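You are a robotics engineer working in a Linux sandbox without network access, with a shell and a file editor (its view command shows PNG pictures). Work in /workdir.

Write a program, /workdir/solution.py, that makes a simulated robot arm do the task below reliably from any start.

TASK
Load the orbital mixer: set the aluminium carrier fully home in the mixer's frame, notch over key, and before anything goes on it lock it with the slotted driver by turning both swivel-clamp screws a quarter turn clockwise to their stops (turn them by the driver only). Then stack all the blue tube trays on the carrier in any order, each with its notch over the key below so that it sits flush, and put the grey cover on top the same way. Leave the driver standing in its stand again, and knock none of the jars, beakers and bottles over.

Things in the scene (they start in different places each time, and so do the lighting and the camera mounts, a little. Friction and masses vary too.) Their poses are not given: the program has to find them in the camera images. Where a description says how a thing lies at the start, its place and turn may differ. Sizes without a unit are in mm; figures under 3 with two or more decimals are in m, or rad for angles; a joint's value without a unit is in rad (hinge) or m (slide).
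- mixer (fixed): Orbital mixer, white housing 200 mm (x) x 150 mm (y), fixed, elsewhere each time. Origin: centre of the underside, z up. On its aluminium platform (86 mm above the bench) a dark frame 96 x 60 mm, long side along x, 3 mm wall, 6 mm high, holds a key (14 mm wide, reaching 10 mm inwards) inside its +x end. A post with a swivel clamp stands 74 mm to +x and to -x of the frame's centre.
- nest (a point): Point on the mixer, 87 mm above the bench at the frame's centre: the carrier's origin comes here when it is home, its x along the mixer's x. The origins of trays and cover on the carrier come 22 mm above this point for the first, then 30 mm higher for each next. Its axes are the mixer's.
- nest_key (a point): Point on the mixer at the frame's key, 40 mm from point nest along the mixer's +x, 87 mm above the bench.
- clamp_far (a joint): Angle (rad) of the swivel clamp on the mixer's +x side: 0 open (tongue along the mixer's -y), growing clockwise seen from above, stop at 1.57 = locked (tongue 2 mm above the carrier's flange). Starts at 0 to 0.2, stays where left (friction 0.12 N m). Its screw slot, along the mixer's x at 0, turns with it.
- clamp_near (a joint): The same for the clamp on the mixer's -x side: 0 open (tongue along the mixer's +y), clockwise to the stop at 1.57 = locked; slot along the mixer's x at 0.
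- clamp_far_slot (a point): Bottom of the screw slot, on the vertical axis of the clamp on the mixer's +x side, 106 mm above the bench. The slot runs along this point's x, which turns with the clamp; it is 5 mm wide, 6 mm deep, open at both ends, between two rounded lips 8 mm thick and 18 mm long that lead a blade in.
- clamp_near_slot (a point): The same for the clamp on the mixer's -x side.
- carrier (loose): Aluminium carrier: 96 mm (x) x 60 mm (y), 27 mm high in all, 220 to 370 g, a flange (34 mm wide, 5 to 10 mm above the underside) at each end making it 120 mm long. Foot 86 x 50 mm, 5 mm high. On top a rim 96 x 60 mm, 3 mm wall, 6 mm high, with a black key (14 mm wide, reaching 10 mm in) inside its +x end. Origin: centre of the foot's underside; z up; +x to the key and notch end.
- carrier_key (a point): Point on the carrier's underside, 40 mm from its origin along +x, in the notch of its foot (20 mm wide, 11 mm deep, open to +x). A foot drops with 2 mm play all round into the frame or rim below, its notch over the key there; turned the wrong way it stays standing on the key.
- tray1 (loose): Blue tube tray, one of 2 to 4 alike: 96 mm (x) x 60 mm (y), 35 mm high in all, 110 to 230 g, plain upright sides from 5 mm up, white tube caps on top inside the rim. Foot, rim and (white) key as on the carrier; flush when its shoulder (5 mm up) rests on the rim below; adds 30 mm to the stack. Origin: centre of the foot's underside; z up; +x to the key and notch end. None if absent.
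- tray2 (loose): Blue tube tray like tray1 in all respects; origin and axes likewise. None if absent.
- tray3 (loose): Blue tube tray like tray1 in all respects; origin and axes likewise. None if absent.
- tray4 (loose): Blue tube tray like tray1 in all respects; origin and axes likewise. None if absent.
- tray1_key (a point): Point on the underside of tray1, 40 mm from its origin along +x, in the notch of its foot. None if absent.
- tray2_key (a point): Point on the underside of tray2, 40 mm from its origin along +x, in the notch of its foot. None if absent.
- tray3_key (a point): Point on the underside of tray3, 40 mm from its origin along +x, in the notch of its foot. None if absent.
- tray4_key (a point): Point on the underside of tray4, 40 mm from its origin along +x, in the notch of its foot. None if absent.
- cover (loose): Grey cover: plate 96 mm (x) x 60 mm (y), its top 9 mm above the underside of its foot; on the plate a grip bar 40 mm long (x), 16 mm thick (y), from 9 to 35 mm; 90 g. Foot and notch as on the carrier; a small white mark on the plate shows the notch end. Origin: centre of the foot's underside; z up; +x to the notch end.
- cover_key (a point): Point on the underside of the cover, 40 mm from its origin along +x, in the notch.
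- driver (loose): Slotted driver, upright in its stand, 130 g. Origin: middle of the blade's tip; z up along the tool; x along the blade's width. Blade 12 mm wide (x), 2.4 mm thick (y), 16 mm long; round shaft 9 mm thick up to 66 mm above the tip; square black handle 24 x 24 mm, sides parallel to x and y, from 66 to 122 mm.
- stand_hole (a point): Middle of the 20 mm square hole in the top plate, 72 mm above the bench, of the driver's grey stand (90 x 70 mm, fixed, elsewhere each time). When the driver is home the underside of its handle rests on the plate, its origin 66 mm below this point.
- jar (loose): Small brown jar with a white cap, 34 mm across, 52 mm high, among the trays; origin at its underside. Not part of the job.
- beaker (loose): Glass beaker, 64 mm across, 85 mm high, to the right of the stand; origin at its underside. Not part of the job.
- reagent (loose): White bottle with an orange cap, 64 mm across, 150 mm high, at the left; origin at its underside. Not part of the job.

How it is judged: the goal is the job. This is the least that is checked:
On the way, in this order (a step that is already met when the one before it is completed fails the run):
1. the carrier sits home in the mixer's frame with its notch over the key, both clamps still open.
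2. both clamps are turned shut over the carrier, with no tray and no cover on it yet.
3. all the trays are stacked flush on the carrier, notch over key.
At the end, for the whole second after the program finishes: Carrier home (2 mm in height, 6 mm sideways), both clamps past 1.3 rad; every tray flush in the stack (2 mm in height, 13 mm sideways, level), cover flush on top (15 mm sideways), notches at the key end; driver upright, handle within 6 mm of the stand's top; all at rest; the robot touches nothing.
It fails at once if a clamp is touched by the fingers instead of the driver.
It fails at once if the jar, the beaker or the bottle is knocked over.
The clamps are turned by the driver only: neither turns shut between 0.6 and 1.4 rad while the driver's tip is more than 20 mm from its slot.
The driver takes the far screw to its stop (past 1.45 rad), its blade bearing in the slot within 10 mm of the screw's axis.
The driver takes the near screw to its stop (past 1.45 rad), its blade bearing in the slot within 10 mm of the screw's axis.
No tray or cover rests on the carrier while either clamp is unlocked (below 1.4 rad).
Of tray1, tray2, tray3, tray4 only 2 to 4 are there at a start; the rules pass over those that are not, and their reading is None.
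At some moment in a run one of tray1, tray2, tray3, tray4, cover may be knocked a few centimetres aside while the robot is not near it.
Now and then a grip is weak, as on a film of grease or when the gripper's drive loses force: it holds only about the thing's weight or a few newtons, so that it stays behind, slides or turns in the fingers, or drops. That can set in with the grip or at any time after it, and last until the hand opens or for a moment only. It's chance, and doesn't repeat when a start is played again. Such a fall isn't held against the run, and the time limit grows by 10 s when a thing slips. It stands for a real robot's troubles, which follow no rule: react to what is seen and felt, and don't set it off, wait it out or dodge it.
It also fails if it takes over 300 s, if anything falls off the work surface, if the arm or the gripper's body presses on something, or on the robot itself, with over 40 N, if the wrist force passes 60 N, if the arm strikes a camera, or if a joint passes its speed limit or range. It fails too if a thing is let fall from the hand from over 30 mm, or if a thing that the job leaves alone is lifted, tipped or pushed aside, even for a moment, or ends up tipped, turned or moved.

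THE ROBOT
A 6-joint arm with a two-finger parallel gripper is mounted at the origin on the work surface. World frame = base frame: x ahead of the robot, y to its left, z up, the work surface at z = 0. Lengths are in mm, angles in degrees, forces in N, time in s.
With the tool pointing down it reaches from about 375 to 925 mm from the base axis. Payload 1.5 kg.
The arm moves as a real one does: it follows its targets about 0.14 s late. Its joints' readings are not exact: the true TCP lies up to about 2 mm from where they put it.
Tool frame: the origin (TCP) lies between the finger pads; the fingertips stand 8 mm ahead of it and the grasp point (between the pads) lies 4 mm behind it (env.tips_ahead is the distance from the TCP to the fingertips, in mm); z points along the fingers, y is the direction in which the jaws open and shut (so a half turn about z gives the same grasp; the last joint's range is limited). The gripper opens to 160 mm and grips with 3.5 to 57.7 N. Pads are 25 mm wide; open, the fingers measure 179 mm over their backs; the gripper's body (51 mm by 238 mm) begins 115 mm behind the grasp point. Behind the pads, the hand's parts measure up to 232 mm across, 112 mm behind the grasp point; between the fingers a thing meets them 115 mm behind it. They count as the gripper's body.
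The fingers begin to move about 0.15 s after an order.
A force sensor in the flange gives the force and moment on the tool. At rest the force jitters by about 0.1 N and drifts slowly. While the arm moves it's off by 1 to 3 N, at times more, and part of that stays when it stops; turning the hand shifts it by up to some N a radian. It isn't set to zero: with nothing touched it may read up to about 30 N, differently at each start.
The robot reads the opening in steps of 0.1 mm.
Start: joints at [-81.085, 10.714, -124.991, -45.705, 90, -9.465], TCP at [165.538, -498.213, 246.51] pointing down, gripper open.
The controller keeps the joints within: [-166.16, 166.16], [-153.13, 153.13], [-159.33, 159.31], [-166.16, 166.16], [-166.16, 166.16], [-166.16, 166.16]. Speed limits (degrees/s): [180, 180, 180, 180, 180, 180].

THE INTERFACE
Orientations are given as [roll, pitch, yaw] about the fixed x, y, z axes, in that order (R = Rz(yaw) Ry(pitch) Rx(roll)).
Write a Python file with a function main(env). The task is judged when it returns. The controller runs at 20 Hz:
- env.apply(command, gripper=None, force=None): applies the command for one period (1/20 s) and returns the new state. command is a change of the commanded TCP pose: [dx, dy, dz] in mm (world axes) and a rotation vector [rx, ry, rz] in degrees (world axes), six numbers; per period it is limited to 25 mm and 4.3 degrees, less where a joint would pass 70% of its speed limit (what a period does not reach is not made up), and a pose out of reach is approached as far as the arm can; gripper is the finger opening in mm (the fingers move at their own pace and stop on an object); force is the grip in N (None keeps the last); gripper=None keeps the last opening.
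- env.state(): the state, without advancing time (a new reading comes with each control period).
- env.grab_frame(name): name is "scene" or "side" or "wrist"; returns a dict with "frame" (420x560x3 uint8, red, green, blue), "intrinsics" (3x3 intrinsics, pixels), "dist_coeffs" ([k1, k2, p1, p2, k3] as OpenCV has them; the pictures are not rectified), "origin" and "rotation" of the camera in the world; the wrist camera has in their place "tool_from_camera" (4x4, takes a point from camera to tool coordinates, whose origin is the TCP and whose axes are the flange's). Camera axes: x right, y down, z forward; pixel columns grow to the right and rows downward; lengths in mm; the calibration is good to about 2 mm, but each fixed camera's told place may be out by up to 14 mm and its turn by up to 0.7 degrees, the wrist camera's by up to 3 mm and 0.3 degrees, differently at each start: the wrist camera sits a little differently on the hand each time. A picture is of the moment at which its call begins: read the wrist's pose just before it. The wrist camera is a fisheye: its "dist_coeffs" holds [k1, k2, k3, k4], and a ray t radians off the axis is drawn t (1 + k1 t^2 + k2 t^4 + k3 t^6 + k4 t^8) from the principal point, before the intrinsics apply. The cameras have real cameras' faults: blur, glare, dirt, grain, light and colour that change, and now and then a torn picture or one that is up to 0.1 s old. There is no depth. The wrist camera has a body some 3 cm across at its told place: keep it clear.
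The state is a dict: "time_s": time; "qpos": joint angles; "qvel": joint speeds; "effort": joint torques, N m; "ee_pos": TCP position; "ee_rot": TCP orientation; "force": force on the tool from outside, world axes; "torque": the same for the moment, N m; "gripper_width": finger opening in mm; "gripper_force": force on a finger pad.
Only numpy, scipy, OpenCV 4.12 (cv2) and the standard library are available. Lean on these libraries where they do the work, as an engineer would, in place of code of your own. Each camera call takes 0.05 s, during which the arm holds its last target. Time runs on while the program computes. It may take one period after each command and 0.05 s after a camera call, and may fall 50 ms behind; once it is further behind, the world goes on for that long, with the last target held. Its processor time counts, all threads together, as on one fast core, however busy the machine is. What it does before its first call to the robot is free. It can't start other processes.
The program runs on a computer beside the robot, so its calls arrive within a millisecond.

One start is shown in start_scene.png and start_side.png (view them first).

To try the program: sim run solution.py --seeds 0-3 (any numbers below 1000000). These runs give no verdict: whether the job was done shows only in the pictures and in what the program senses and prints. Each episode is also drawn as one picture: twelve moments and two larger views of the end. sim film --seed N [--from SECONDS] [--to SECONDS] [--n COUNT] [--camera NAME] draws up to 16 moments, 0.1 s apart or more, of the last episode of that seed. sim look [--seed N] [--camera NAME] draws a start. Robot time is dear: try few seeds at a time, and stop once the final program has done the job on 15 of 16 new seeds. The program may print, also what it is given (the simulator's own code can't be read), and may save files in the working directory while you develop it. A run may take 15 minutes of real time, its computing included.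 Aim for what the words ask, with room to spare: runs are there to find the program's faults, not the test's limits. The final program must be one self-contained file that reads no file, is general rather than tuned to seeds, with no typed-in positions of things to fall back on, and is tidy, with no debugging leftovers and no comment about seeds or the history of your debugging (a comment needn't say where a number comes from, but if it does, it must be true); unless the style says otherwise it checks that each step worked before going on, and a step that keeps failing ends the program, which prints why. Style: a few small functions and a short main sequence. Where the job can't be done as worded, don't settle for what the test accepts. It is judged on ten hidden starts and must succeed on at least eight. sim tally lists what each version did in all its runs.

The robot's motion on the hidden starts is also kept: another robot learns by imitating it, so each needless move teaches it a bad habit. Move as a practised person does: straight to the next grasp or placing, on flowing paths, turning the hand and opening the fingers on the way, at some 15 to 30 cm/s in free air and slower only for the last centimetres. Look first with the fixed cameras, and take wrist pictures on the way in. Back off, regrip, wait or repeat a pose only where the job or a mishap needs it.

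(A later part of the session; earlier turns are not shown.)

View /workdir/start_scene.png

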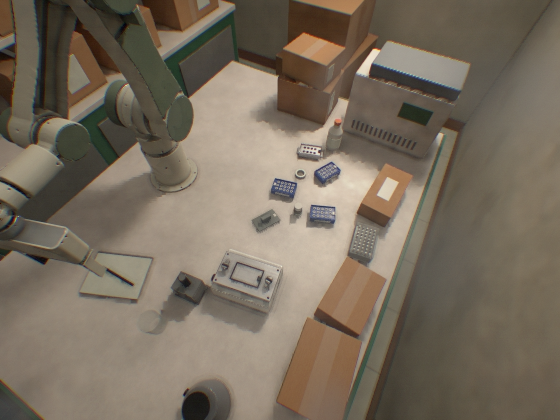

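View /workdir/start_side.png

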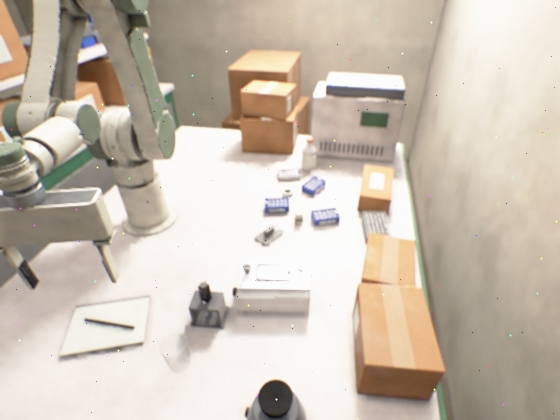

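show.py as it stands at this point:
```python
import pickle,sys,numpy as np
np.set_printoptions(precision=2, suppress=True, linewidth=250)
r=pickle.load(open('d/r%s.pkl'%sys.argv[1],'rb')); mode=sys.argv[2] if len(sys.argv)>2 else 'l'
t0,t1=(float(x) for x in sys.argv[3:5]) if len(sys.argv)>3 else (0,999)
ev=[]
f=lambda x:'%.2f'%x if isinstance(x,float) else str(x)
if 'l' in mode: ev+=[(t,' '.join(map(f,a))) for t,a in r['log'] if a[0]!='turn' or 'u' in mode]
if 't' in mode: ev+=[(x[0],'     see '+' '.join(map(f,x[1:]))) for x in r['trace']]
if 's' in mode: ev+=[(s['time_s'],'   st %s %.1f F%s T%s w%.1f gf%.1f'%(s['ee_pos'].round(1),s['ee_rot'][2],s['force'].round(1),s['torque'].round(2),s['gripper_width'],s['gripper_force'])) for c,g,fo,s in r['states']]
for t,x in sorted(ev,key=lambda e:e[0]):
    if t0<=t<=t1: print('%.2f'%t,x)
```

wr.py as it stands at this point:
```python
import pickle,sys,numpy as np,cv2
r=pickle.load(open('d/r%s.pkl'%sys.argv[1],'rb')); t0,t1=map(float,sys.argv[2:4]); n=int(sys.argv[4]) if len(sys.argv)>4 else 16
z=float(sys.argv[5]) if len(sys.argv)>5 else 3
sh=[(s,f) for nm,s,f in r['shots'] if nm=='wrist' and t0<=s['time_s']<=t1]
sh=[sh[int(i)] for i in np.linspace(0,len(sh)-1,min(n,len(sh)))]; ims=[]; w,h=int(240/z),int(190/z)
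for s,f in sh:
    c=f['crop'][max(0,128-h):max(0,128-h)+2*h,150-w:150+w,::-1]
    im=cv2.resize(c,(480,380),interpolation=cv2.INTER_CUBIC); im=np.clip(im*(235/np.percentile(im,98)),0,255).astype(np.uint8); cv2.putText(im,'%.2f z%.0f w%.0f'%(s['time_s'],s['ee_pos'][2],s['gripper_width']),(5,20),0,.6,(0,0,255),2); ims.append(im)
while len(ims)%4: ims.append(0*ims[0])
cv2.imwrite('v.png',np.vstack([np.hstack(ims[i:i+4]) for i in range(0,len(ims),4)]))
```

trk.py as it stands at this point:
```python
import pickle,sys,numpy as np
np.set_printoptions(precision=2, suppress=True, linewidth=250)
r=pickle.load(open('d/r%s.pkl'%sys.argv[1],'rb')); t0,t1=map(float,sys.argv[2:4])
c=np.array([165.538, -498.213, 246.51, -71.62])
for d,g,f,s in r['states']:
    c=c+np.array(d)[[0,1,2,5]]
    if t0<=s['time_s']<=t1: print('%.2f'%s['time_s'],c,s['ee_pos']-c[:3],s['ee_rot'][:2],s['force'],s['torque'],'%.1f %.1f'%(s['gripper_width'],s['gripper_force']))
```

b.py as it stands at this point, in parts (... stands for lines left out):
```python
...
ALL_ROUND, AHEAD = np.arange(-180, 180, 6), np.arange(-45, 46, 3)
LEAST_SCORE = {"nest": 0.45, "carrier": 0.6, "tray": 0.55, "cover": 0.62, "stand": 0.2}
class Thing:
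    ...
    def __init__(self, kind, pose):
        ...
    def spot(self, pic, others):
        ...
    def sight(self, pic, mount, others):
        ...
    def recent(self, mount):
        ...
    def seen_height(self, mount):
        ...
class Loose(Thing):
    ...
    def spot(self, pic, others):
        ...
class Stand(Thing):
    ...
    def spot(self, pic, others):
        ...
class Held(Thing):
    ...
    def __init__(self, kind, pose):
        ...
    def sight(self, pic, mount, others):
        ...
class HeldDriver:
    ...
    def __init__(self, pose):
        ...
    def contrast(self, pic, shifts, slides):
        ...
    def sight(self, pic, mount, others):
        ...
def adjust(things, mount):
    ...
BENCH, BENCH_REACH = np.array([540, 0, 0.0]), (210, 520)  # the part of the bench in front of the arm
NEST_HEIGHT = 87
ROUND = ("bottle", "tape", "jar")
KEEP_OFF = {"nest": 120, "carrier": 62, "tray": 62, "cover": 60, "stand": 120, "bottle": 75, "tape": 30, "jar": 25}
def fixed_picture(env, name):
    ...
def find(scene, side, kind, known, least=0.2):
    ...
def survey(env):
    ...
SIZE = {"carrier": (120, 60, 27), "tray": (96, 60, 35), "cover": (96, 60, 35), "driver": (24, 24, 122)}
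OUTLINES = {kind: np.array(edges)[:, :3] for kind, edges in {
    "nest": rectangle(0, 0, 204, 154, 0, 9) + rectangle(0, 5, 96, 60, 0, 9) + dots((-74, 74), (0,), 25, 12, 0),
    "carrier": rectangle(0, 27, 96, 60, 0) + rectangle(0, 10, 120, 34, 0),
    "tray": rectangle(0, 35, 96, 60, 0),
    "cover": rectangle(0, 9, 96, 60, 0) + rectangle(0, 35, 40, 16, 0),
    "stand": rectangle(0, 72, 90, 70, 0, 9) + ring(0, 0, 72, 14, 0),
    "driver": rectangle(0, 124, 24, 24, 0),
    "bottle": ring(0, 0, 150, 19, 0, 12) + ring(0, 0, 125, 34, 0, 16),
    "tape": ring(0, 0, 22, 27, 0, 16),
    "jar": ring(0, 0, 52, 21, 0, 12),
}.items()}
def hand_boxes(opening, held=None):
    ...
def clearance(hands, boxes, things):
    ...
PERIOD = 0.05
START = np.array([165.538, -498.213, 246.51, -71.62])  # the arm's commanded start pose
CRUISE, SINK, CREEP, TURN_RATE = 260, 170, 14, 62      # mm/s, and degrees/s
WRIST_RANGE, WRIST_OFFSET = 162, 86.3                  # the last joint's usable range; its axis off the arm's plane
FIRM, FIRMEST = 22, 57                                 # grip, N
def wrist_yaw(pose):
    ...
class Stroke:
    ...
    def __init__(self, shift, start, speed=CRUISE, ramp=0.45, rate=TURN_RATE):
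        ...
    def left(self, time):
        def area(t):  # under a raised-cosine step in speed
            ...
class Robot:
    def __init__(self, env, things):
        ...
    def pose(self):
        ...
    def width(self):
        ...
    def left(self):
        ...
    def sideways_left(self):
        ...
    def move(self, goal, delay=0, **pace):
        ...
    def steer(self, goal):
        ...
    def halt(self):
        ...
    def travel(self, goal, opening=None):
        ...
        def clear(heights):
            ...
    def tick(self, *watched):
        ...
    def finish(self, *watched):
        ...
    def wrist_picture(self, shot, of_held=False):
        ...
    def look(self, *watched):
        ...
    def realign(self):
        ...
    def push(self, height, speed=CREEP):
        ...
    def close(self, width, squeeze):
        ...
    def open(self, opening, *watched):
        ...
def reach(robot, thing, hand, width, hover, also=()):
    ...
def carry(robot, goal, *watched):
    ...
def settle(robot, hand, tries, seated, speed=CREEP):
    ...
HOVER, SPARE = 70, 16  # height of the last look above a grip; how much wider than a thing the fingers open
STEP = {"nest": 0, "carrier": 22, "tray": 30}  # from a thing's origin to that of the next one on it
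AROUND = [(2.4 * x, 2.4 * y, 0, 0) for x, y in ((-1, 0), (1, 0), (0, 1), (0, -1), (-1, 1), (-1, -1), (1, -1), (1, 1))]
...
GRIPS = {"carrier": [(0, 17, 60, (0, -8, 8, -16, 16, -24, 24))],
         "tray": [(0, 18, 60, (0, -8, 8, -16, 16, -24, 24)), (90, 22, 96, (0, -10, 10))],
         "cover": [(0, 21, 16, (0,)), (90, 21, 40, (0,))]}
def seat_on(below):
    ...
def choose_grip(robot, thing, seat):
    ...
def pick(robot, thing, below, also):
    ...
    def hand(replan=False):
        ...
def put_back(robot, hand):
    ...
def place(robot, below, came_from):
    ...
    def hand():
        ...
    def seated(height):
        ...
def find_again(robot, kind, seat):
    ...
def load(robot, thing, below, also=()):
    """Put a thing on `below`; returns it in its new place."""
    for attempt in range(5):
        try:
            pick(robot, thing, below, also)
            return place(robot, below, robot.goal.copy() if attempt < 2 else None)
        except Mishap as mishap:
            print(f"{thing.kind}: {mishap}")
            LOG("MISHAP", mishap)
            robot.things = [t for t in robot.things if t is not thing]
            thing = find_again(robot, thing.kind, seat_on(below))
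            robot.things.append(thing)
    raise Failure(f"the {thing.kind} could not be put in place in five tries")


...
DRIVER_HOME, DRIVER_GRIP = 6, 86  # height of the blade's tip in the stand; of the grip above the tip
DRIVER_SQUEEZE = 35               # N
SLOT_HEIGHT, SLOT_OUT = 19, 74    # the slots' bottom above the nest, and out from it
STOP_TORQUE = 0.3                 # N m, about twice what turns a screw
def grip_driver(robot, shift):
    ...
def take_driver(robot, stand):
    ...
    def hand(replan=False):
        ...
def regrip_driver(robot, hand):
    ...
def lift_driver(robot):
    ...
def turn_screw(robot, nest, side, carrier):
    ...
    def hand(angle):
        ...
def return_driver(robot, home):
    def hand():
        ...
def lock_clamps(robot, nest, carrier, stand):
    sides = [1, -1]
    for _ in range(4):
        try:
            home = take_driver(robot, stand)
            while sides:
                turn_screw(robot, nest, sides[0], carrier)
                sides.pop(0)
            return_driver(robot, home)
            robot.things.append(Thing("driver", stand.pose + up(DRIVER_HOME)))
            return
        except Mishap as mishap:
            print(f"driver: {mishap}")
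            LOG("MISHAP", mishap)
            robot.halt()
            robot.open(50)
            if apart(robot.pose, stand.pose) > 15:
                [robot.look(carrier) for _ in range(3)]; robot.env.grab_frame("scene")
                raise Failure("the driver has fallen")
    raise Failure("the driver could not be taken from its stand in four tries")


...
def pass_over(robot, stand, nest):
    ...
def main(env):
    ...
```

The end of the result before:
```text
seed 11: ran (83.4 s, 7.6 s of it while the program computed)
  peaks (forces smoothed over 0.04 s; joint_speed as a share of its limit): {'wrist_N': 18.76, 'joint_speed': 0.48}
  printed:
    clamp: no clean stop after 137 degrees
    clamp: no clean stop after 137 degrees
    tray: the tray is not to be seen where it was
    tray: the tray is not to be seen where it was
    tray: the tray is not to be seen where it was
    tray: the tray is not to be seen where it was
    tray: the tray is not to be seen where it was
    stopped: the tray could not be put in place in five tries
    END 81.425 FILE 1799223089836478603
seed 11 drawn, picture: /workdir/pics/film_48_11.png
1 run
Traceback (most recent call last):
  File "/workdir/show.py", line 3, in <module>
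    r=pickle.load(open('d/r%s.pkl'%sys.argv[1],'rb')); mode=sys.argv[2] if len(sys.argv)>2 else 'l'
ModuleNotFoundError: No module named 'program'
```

```bash
cd /workdir; cat > program.py <<'E'
class Mishap(Exception): pass
E
sed -i 's/LOG("MISHAP", mishap)/LOG("MISHAP", str(mishap))/' b.py; python3 show.py 11 l | cut -c1-230; python3 show.py 11 t 48 58;python3 show.py 11 lu 24 29 | awk 'NR%4==0'; python3 wr.py 11 20 60 20 3
```

View /workdir/v.png

```text
0.00 [('nest', array([ 550., -215.,   87.,  -12.])), ('carrier', array([400. , 277.5,   0. ,  -6. ])), ('tray', array([ 532.5,  335. ,    0. , -180. ])), ('tray', array([ 615.,  165.,    0., -150.])), ('tray', array([547.5, 160. ,
4.13 grip carrier [406.16 286.54   0.    -6.  ] (np.float64(30.274954490053055), array([ 0.,  0., 17.,  0.]), 60, np.float64(59.16751089491862))
7.38 at grip carrier [-1.56 10.24  0.48 -1.  ] [410.75 288.48   0.01  -6.75] [ 0.65 -1.22 -1.52  0.12  0.08  0.61]
10.78 above [-1.21  1.49 13.73  0.09] held [  8.58   0.   -17.73  -2.66] False below [ 558.68 -205.99   86.93  -13.45] [ 0.87 -1.23 -1.06  0.11  0.18  0.64]
11.63 landed None True [ 1.23 -0.46 -0.13  0.02]
12.78 wall [1, 0] [ 3.05 -0.77] [-7.67  3.77 -4.26]
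13.78 wall [-1, 0] [-1.45  0.79] [ 4.34  2.44 -6.38]
14.68 wall [0, 1] [-0.9   1.81] [-4.58 -2.43 -4.2 ]
15.68 wall [0, -1] [ 0.08 -2.08] [-1.45  7.78 -4.74]
15.68 CENTRE carrier 0.80 -0.13 range 4.49 3.88
16.98 placed 2 True [ 1.17 -0.68 -0.02  0.07] -0.26
19.28 at grip stand [0.05 0.74 0.2  0.06] [ 435.92 -391.16   -0.01   -7.71] [ 1.01 -1.17 -1.27  0.13  0.17  0.64]
19.68 driver 23.91 [  0.05   0.   -86.     0.  ]
22.13 over slot [  0.95   0.   -86.     0.  ] [ 559.01 -205.88   86.97  -13.42] [ 1.1  -0.93 -1.43  0.21  0.18  0.62]
23.08 landed None True [ 0.68 -0.59  0.26 -0.01]
26.53 stop False 137.36 0.69 [-7.89  3.67  5.29] 0.22 23.91
28.98 over slot [  1.25   0.   -86.     0.  ] [ 558.64 -205.98   86.95  -13.45] [ 0.92 -1.18 -1.2   0.12  0.16  0.64]
29.93 landed None True [ 0.63 -0.21  0.21  0.01]
31.98 stop True 134.97 0.74 [-1.13  1.51 -1.83] 0.30 23.91
35.78 over slot [  1.45   0.   -86.     0.  ] [ 558.3  -205.87   86.96  -13.45] [ 0.69 -1.15 -1.23  0.14  0.13  0.65]
36.68 landed None True [ 0.26 -0.22  0.23 -0.  ]
40.13 stop False 137.48 1.57 [-8.47  3.56  9.19] 0.18 23.91
42.58 over slot [  1.25   0.   -86.     0.  ] [ 558.58 -205.93   86.96  -13.45] [ 0.88 -1.11 -1.29  0.14  0.15  0.64]
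43.53 landed None True [ 0.69 -0.3   0.13  0.02]
45.58 stop True 134.94 0.79 [ 0.15  0.05 -4.89] 0.31 23.91
50.23 landed None False [-0.17 -0.15 -3.98 -0.02]
51.58 driver home [ 0.43 -0.46  0.61  0.01]
51.88 grip tray [557.95 170.34   0.   -24.  ] (np.float64(79.75145229699099), array([ 0.,  0., 18.,  0.]), 60, np.float64(9.051080939744299))
57.49 MISHAP the tray is not to be seen where it was
58.24 find_again 0.59020716 [ 625.91  169.31   30.   -150.  ]
60.38 find_again 0.6634418 [ 619.03  172.15   30.   -150.  ]
60.38 grip tray [ 619.03  172.15    2.37 -150.  ] (np.float64(371.4488099992714), array([ 0.,  0., 18.,  0.]), 60, np.float64(7.539800617243401))
65.82 MISHAP the tray is not to be seen where it was
66.52 find_again 0.6457288 [ 617.9   169.83   30.   -150.  ]
66.52 grip tray [ 617.9   169.83   30.   -150.  ] (np.float64(270.2365629116114), array([ 0.,  0., 18.,  0.]), 60, np.float64(7.014929376988693))
69.64 MISHAP the tray is not to be seen where it was
70.34 find_again 0.6513554 [ 619.78  169.99   30.   -150.  ]
70.34 grip tray [ 619.78  169.99    2.16 -150.  ] (np.float64(313.1955017236994), array([ 0.,  0., 18.,  0.]), 60, np.float64(6.2170321738031475))
74.13 MISHAP the tray is not to be seen where it was
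74.83 find_again 0.6181211 [ 618.63  170.18   30.   -150.  ]
77.03 find_again 0.64260614 [ 625.08  172.08   30.   -150.  ]
77.03 grip tray [ 625.08  172.08   30.   -150.  ] (np.float64(365.16100249779953), array([ 0.,  0., 18.,  0.]), 60, np.float64(5.379137742435056))
80.67 MISHAP the tray is not to be seen where it was
81.42 find_again 0.6670121 [ 619.    169.78   30.   -150.  ]
48.18      see driver True 0.81 0.81 [1.6 0. ] True
48.38      see driver True 0.80 0.81 [1.6 0. ] True
48.58      see driver True 0.75 0.75 [1.4 0. ] True
48.78      see driver True 0.67 0.67 [1. 0.] True
48.98      see driver True 0.65 0.63 [0. 0.] True
49.18      see driver True 0.60 0.58 [0. 0.] True
54.19      see tray False 0.23817001 0.32 [487.49 116.82 -24.   -52.91] False
54.39      see tray False 0.2464436 0.41 [489.14 138.03  -5.79 -59.52] False
54.59      see tray False 0.3181616 0.31 [483.24 181.98 -15.93 -37.02] False
54.79      see tray False 0.2868093 0.39 [481.82 141.42 -22.73 -49.93] False
54.99      see tray False 0.26513875 0.26 [ 494.66  172.47   -4.23 -128.08] False
55.19      see tray False 0.2867311 0.39 [491.66 140.89   0.24 -40.96] False
55.39      see tray False 0.27805296 0.42 [489.29 140.97  -2.76 -42.53] False
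55.64      see tray False 0.26257804 0.44 [489.76 141.34  -1.69 -42.97] False
55.89      see tray False 0.26278776 0.28 [ 494.79  176.42   -0.66 -128.23] False
56.09      see tray False 0.2696339 0.28 [ 494.96  173.36   -6.16 -132.81] False
56.34      see tray False 0.2599635 0.25 [ 494.04  174.01   -6.99 -131.34] False
56.59      see tray False 0.27045697 0.30 [ 495.6   173.52   -4.88 -132.51] False
56.84      see tray False 0.27459022 0.24 [ 496.13  175.43    0.59 -130.39] False
57.04      see tray False 0.27224082 0.23 [ 496.71  175.77    0.54 -128.79] False
57.29      see tray False 0.2698956 0.31 [ 495.58  173.53   -5.11 -132.66] False
57.49      see tray False 0.27610746 0.33 [ 494.61  173.45   -7.04 -132.77] False
24.18 turn [ -0.16  -0.88   0.28 -63.14] [-2.58 -1.72 -1.38] 0.08 23.91
24.38 turn [ -0.16  -0.81   0.28 -77.15] [-3.68 -0.5  -2.05] 0.06 23.91
24.58 turn [ -0.14  -0.73   0.29 -91.15] [-4.37 -1.23 -0.88] 0.05 23.91
24.78 turn [  -0.11   -0.65    0.29 -103.97] [-4.45 -1.08 -0.25] 0.02 23.91
24.98 turn [  -0.09   -0.62    0.29 -110.58] [-5.08 -0.87 -1.64] 0.02 23.91
25.18 turn [  -0.08   -0.6     0.29 -114.44] [-4.76 -1.15 -1.59] 0.01 23.91
25.38 turn [  -0.05   -0.52    0.3  -118.03] [-5.68 -0.83 -1.82] 0.05 23.91
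25.58 turn [  -0.     -0.38    0.3  -121.62] [-5.57  0.34 -0.75] 0.07 23.91
25.78 turn [   0.35   -0.02    0.32 -125.23] [-3.09  0.09 -3.25] 0.02 23.91
25.98 turn [   0.7     0.24    0.6  -128.77] [-5.17  1.02 -0.31] 0.11 23.91
26.18 turn [   1.01    0.55    0.98 -132.36] [-7.27  3.19  4.11] 0.07 23.91
26.38 turn [   1.14    0.63    1.11 -135.78] [-8.27  2.79  4.83] 0.21 23.91
26.53 stop False 137.36 0.69 [-7.89  3.67  5.29] 0.22 23.91
```

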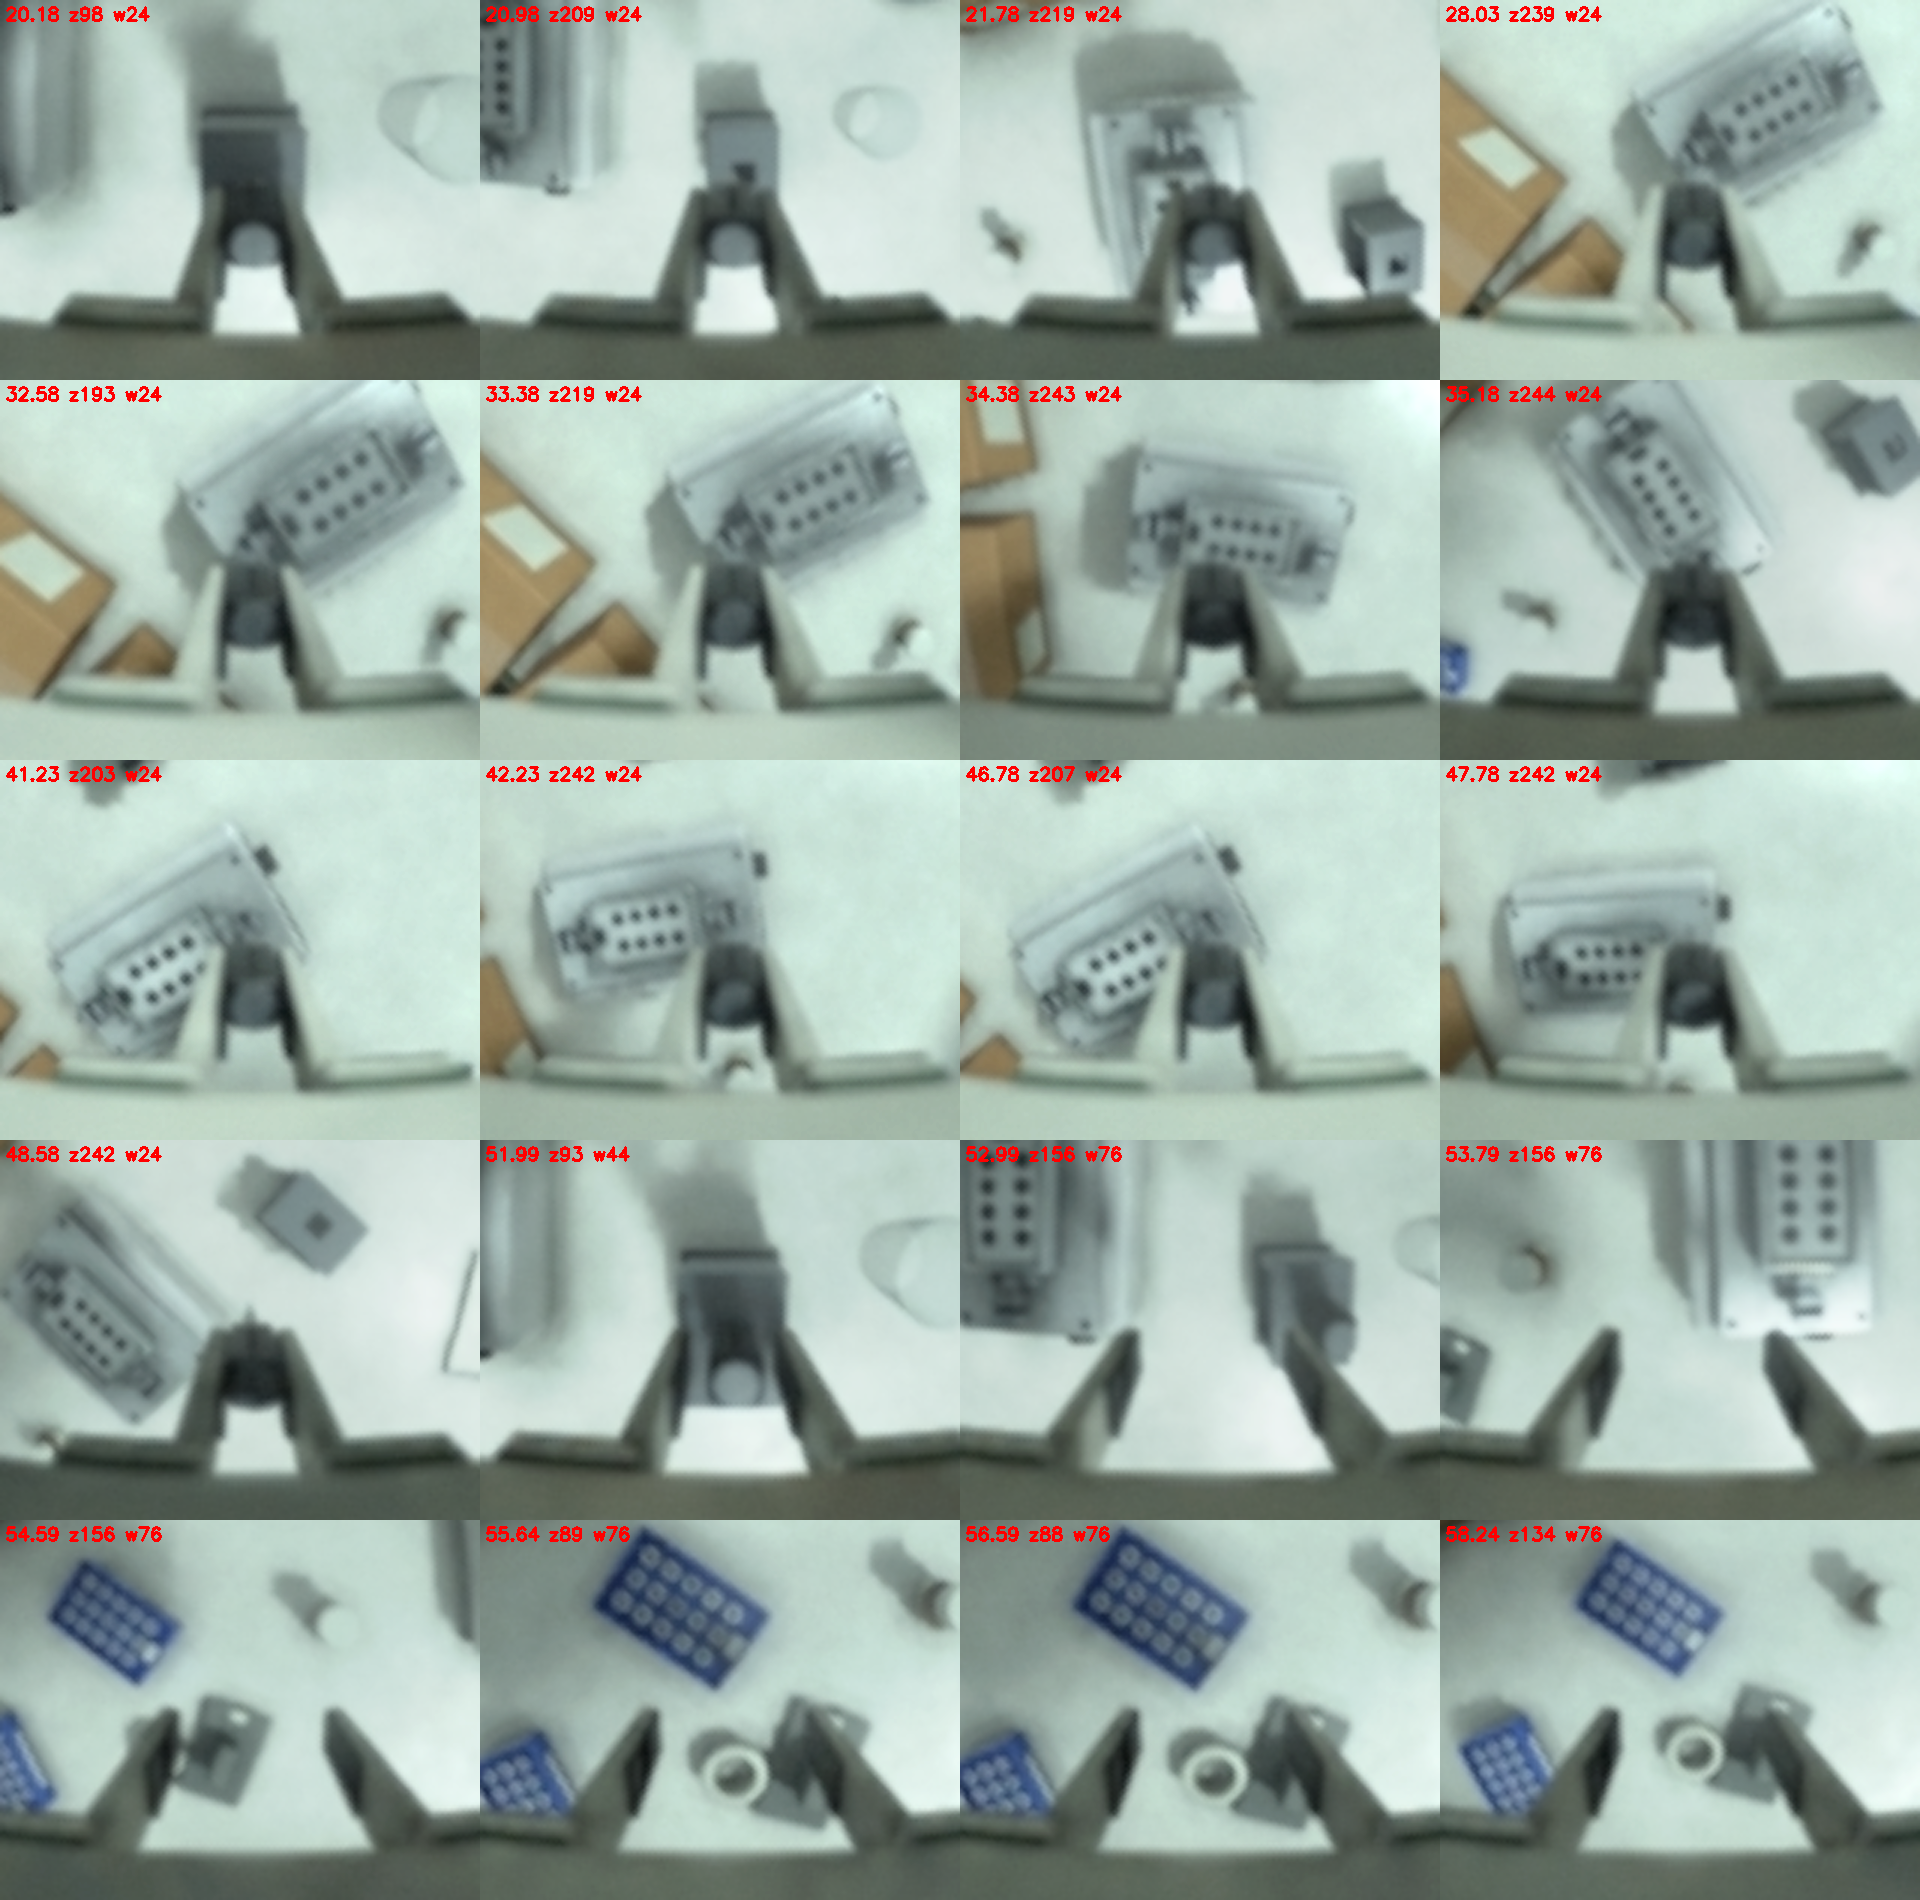

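```bash
cd /workdir; python3 show.py 11 t 5 8.5 | grep carr; python3 trk.py 11 22.7 27.4 | awk 'NR%2' | cut -c1-170;echo; python3 trk.py 11 29.6 32.2 | awk 'NR%2' | cut -c1-170
```

```text
5.93      see carrier False 0.88183904 0.79 [409.7  297.3    2.53  -8.36] True
6.13      see carrier False 0.9063662 0.83 [409.22 299.08  -3.86  -7.18] True
6.33      see carrier False 0.8983995 0.86 [410.93 288.04   1.06  -6.72] True
6.53      see carrier False 0.89507246 0.85 [410.52 288.42  -0.26  -6.8 ] True
6.73      see carrier False 0.91394687 0.84 [411.16 288.59   1.53  -6.73] True
7.83      see carrier True 0.8970312 0.87 [  8.21  -0.05 -16.47  -2.42] True
8.03      see carrier True 0.8868258 0.86 [  7.87  -0.01 -17.44  -2.11] True
8.23      see carrier True 0.9043433 0.84 [  8.19  -0.02 -16.59  -2.43] True
8.43      see carrier True 0.90903014 0.81 [  7.65  -0.02 -18.07  -2.42] True
22.73 [ 630.09 -222.74  194.3   -19.42] [-0.04 -0.14  1.95] [179.98  -0.  ] [-2.85  2.99 -4.43] [0.   0.03 0.03] 23.9 35.0
22.83 [ 630.09 -222.74  192.9   -19.42] [-0.03 -0.29  1.98] [179.95  -0.01] [-2.34  2.98 -3.78] [-0.1   0.05  0.04] 23.9 35.0
22.93 [ 630.09 -222.74  191.5   -19.42] [-0.04 -0.37  1.97] [179.94  -0.01] [-2.66  2.54 -3.66] [-0.16  0.06  0.03] 23.9 35.0
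23.03 [ 630.09 -222.74  190.1   -19.42] [ 0.16 -0.45  2.19] [179.94  -0.06] [-3.82  2.77 -0.41] [-0.07  0.27  0.03] 23.9 35.0
23.13 [ 630.1  -222.74  192.46  -19.5 ] [ 1.2  -0.75 -0.21] [179.95  -0.25] [-3.61  3.19  1.81] [0.03 0.37 0.03] 23.9 35.0
23.23 [ 630.12 -222.73  192.47  -21.33] [ 1.16 -0.74 -0.19] [179.96  -0.25] [-2.2  2.2  0. ] [-0.23 -0.13  0.04] 23.9 35.0
23.33 [ 630.19 -222.7   192.49  -26.5 ] [ 0.3  -0.61 -0.2 ] [179.95  -0.11] [-2.65  2.68 -0.16] [-0.34 -0.05  0.05] 23.9 35.0
23.43 [ 630.29 -222.67  192.53  -33.42] [-0.08 -0.82 -0.24] [179.91  -0.08] [-2.67  1.61 -0.05] [-0.47  0.08  0.04] 23.9 35.0
23.53 [ 630.38 -222.64  192.56  -40.42] [-0.36 -1.15 -0.28] [179.85  -0.08] [-3.33  2.39 -0.56] [-0.54  0.27  0.05] 23.9 35.0
23.63 [ 630.48 -222.6   192.6   -47.42] [-0.48 -1.22 -0.31] [179.84  -0.09] [-5.05  1.67 -0.16] [-0.56  0.32  0.15] 23.9 35.0
23.73 [ 630.57 -222.57  192.63  -54.42] [-0.59 -1.24 -0.34] [179.83  -0.1 ] [-4.5   1.88 -0.94] [-0.59  0.38  0.14] 23.9 35.0
23.83 [ 630.67 -222.53  192.66  -61.42] [-0.72 -1.26 -0.38] [179.83  -0.12] [-5.61  1.59  0.26] [-0.55  0.53  0.14] 23.9 35.0
23.93 [ 630.76 -222.5   192.7   -68.42] [-0.84 -1.27 -0.41] [179.82  -0.13] [-5.72  1.47  0.73] [-0.53  0.64  0.13] 23.9 35.0
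24.03 [ 630.86 -222.47  192.73  -75.42] [-0.95 -1.29 -0.45] [179.82  -0.15] [-5.62  1.01  0.51] [-0.5   0.71  0.13] 23.9 35.0
24.13 [ 630.96 -222.43  192.77  -82.42] [-1.05 -1.29 -0.48] [179.83  -0.17] [-6.54  1.68  0.65] [-0.51  0.78  0.12] 23.9 35.0
24.23 [ 631.05 -222.4   192.8   -89.42] [-1.15 -1.3  -0.52] [179.84  -0.18] [-7.1   0.39  0.55] [-0.48  0.84  0.11] 23.9 35.0
24.33 [ 631.15 -222.36  192.84  -96.42] [-1.24 -1.29 -0.55] [179.85  -0.2 ] [-7.81  0.73 -0.03] [-0.47  0.88  0.1 ] 23.9 35.0
24.43 [ 631.24 -222.33  192.87 -103.42] [-1.33 -1.29 -0.58] [179.86  -0.22] [-7.47  2.28  1.36] [-0.47  0.92  0.1 ] 23.9 35.0
24.53 [ 631.34 -222.3   192.9  -110.42] [-1.42 -1.28 -0.62] [179.88  -0.24] [-8.04  1.77  0.47] [-0.46  0.95  0.09] 23.9 35.0
24.63 [ 631.43 -222.27  192.94 -117.06] [-1.49 -1.27 -0.65] [179.9   -0.26] [-9.39  2.12 -0.14] [-0.46  0.98  0.08] 23.9 35.0
24.73 [ 631.49 -222.26  192.95 -121.64] [-1.54 -1.24 -0.66] [179.92  -0.27] [-9.76  1.59  0.38] [-0.46  0.99  0.07] 23.9 35.0
24.83 [ 631.52 -222.27  192.96 -123.99] [-1.55 -1.19 -0.67] [179.93  -0.28] [-8.98  1.3   0.18] [-0.46  0.98  0.05] 23.9 35.0
24.93 [ 631.54 -222.29  192.96 -125.79] [-1.56 -1.16 -0.67] [179.94  -0.28] [-8.51  1.52  0.06] [-0.45  0.99  0.06] 23.9 35.0
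25.03 [ 631.56 -222.32  192.96 -127.59] [-1.58 -1.13 -0.66] [179.95  -0.28] [-8.24  2.32 -0.45] [-0.45  1.    0.05] 23.9 35.0
25.13 [ 631.58 -222.34  192.96 -129.39] [-1.59 -1.1  -0.67] [179.96  -0.28] [-8.53  2.05 -0.24] [-0.43  1.    0.05] 23.9 35.0
25.23 [ 631.6  -222.36  192.96 -131.19] [-1.61 -1.07 -0.66] [179.96  -0.28] [-8.58  2.06  0.26] [-0.44  0.99  0.06] 23.9 35.0
25.33 [ 631.62 -222.38  192.96 -132.99] [-1.61 -1.02 -0.66] [179.97  -0.28] [-8.89  1.63 -0.15] [-0.39  1.02  0.07] 23.9 35.0
25.43 [ 631.64 -222.4   192.96 -134.79] [-1.61 -0.93 -0.66] [179.97  -0.27] [-9.19  2.47 -0.13] [-0.35  1.05  0.1 ] 23.9 35.0
25.53 [ 631.66 -222.42  192.96 -136.59] [-1.62 -0.86 -0.66] [179.97  -0.27] [-9.78  2.16  0.72] [-0.3   1.09  0.08] 23.9 35.0
25.63 [ 631.68 -222.44  192.96 -138.39] [-1.6  -0.73 -0.65] [179.97  -0.25] [-9.04  3.21  0.61] [-0.2   1.13  0.13] 23.9 35.0
25.73 [ 631.7  -222.47  192.96 -140.19] [-1.61 -0.68 -0.65] [179.98  -0.25] [-9.28  3.82  0.99] [-0.18  1.14  0.15] 23.9 35.0
25.83 [ 631.72 -222.49  192.96 -141.99] [-1.12 -0.22 -0.54] [179.97  -0.14] [-7.32  3.84 -1.83] [-0.19  0.43  0.15] 23.9 35.0
25.93 [ 631.74 -222.51  192.96 -143.79] [-1.02 -0.12 -0.4 ] [179.99  -0.13] [-7.87  3.99  0.4 ] [-0.03  0.74  0.14] 23.9 35.0
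26.03 [ 631.76 -222.53  192.96 -145.59] [-0.91  0.05 -0.26] [179.99  -0.1 ] [-9.52  4.38  2.03] [0.26 1.15 0.11] 23.9 35.0
26.13 [ 631.78 -222.55  192.96 -147.39] [-0.76  0.21 -0.03] [180.    -0.08] [-11.19   5.95   5.14] [0.57 1.65 0.11] 23.9 35.0
26.23 [ 631.8  -222.57  192.96 -149.19] [-0.68  0.33  0.07] [-180.     -0.06] [-11.72   5.64   6.17] [0.7  1.86 0.11] 23.9 35.0
26.33 [ 631.82 -222.59  192.96 -150.69] [-0.64  0.39  0.13] [-180.     -0.05] [-11.96   5.8    6.55] [0.75 1.93 0.19] 23.9 35.0
26.43 [ 631.83 -222.6   192.96 -151.36] [-0.6   0.39  0.18] [-179.99   -0.05] [-11.7    6.26   6.77] [0.74 1.94 0.27] 23.9 35.1
26.53 [ 631.83 -222.6   192.96 -151.42] [-0.57  0.38  0.21] [-179.99   -0.05] [-11.77   6.56   6.78] [0.76 1.97 0.25] 23.9 35.1
26.63 [ 631.83 -222.6   192.96 -151.12] [-0.56  0.37  0.23] [-179.98   -0.05] [-11.94   6.62   6.86] [0.78 2.   0.25] 23.9 35.1
26.73 [ 631.83 -222.6   192.96 -149.29] [-0.56  0.36  0.24] [-179.98   -0.05] [-11.94   6.75   6.95] [0.79 2.02 0.2 ] 23.9 35.1
26.83 [ 631.83 -222.6   192.96 -145.44] [-0.58  0.37  0.22] [-179.99   -0.05] [-12.18   6.57   6.84] [0.8  2.04 0.11] 23.9 35.0
26.93 [ 631.83 -222.6   192.96 -140.48] [-0.65  0.23  0.21] [-179.98   -0.07] [-12.22   6.69   6.21] [0.69 2.04 0.08] 23.9 35.0
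27.03 [ 631.83 -222.6   192.96 -136.07] [-0.73  0.08  0.19] [-179.98   -0.1 ] [-11.89   5.63   6.19] [0.58 2.03 0.08] 23.9 35.0
27.13 [ 631.83 -222.6   193.05 -133.18] [-0.82 -0.1   0.06] [-179.98   -0.13] [-11.64   4.26   6.53] [0.45 2.   0.04] 23.9 35.0
27.23 [ 631.83 -222.6   194.5  -132.78] [-0.89 -0.05 -1.51] [180.    -0.14] [-10.52   4.41   5.04] [0.32 1.76 0.05] 23.9 35.0
27.38 [ 631.83 -222.6   198.48 -132.78] [-1.2   0.02 -5.48] [179.88  -0.17] [-5.56  1.93 -4.06] [-0.57 -0.04  0.06] 23.9 35.0

29.63 [ 630.9  -221.98  193.6  -103.45] [0.14 0.05 2.04] [-179.98   -0.  ] [-5.04  3.19 -4.27] [ 0.04 -0.01 -0.06] 23.9 35.0
29.73 [ 630.9  -221.98  192.2  -103.45] [0.12 0.11 1.94] [-179.99    0.  ] [-5.06  3.27 -3.82] [ 0.03 -0.02 -0.05] 23.9 35.0
29.83 [ 630.9  -221.98  190.8  -103.45] [0.08 0.08 1.89] [-179.99   -0.  ] [-4.9   3.39 -3.99] [ 0.03 -0.02 -0.05] 23.9 35.0
29.93 [ 630.9  -221.98  189.4  -103.45] [ 0.63 -0.21  2.81] [-179.88   -0.04] [-8.59  4.4   4.07] [ 0.56  1.08 -0.06] 23.9 35.0
30.03 [ 630.91 -221.98  192.43 -104.1 ] [ 0.76 -0.28 -0.3 ] [-179.84   -0.07] [-11.46   6.17   7.9 ] [ 0.98  2.01 -0.06] 23.9 35.1
30.13 [ 630.99 -222.01  192.53 -107.72] [ 0.42 -0.16 -0.28] [-179.87   -0.05] [-7.34  3.79  1.45] [ 0.27  0.57 -0.05] 23.9 35.0
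30.23 [ 631.11 -222.07  192.7  -113.9 ] [ 0.14 -0.05 -0.44] [-179.91   -0.04] [-6.92  3.8   0.88] [ 0.23  0.44 -0.04] 23.9 35.0
30.33 [ 631.22 -222.12  192.85 -119.67] [-0.1   0.09 -0.6 ] [-179.95   -0.02] [-8.15  3.71  2.28] [ 0.42  0.83 -0.04] 23.9 35.0
30.43 [ 631.28 -222.15  192.91 -123.06] [-0.33  0.19 -0.68] [-180.     -0.03] [-9.37  5.56  2.81] [ 0.57  1.21 -0.05] 23.9 35.0
30.53 [ 631.31 -222.18  192.91 -124.95] [-0.46  0.26 -0.69] [179.98  -0.03] [-9.55  6.09  3.61] [ 0.66  1.4  -0.03] 23.9 35.0
30.63 [ 631.34 -222.21  192.91 -126.75] [-0.49  0.3  -0.69] [179.97  -0.03] [-9.98  6.08  3.06] [ 0.67  1.43 -0.01] 23.9 35.0
30.73 [ 631.37 -222.24  192.91 -128.55] [-0.52  0.31 -0.69] [179.97  -0.04] [-9.98  5.32  2.81] [0.66 1.42 0.01] 23.9 35.0
30.83 [ 631.39 -222.27  192.91 -130.35] [-0.53  0.36 -0.69] [179.97  -0.04] [-10.12   5.49   3.69] [0.66 1.41 0.04] 23.9 35.0
30.93 [ 631.42 -222.3   192.91 -132.15] [-0.53  0.42 -0.68] [179.96  -0.04] [-9.72  5.61  2.38] [0.68 1.41 0.08] 23.9 35.0
31.03 [ 631.45 -222.32  192.91 -133.95] [-0.57  0.34 -0.67] [179.97  -0.05] [-9.85  5.05  2.85] [0.63 1.38 0.09] 23.9 35.0
31.13 [ 631.47 -222.35  192.91 -135.75] [-0.59  0.35 -0.67] [179.97  -0.06] [-9.69  5.68  2.41] [0.6  1.34 0.13] 23.9 35.0
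31.23 [ 631.5  -222.38  192.91 -137.55] [-0.58  0.47 -0.66] [179.97  -0.05] [-9.92  6.24  2.29] [0.65 1.36 0.12] 23.9 35.0
31.33 [ 631.53 -222.41  192.91 -139.35] [-0.58  0.52 -0.65] [179.96  -0.04] [-9.8   5.53  2.4 ] [0.69 1.34 0.16] 23.9 35.0
31.43 [ 631.55 -222.44  192.91 -141.15] [-0.6   0.52 -0.64] [179.97  -0.05] [-10.11   5.94   1.97] [0.63 1.31 0.14] 23.9 35.0
31.53 [ 631.58 -222.46  192.91 -142.95] [-0.68  0.25 -0.59] [179.99  -0.07] [-10.3    6.07   2.44] [0.55 1.33 0.12] 23.9 35.0
31.63 [ 631.61 -222.49  192.91 -144.75] [-0.71  0.18 -0.56] [179.99  -0.08] [-9.9   5.78  2.15] [0.52 1.34 0.15] 23.9 35.0
31.73 [ 631.63 -222.52  192.91 -146.55] [-0.73  0.16 -0.54] [180.    -0.08] [-9.64  6.3   2.01] [0.5  1.31 0.18] 23.9 35.0
31.83 [ 631.66 -222.55  192.91 -148.35] [-0.74  0.16 -0.53] [-180.     -0.08] [-9.75  6.04  1.86] [0.5  1.3  0.21] 23.9 35.0
31.93 [ 631.69 -222.58  192.91 -150.08] [-0.74  0.16 -0.48] [-179.99   -0.08] [-10.17   5.8    1.76] [0.5  1.36 0.14] 23.9 35.0
32.03 [ 631.7  -222.59  192.91 -150.7 ] [-0.71  0.06 -0.39] [-179.97   -0.09] [-10.41   6.39   2.12] [0.54 1.48 0.29] 23.9 35.0
32.13 [ 631.7  -222.59  192.91 -149.81] [-0.69  0.04 -0.36] [-179.97   -0.09] [-10.33   5.86   2.76] [0.56 1.51 0.27] 23.9 35.0
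```

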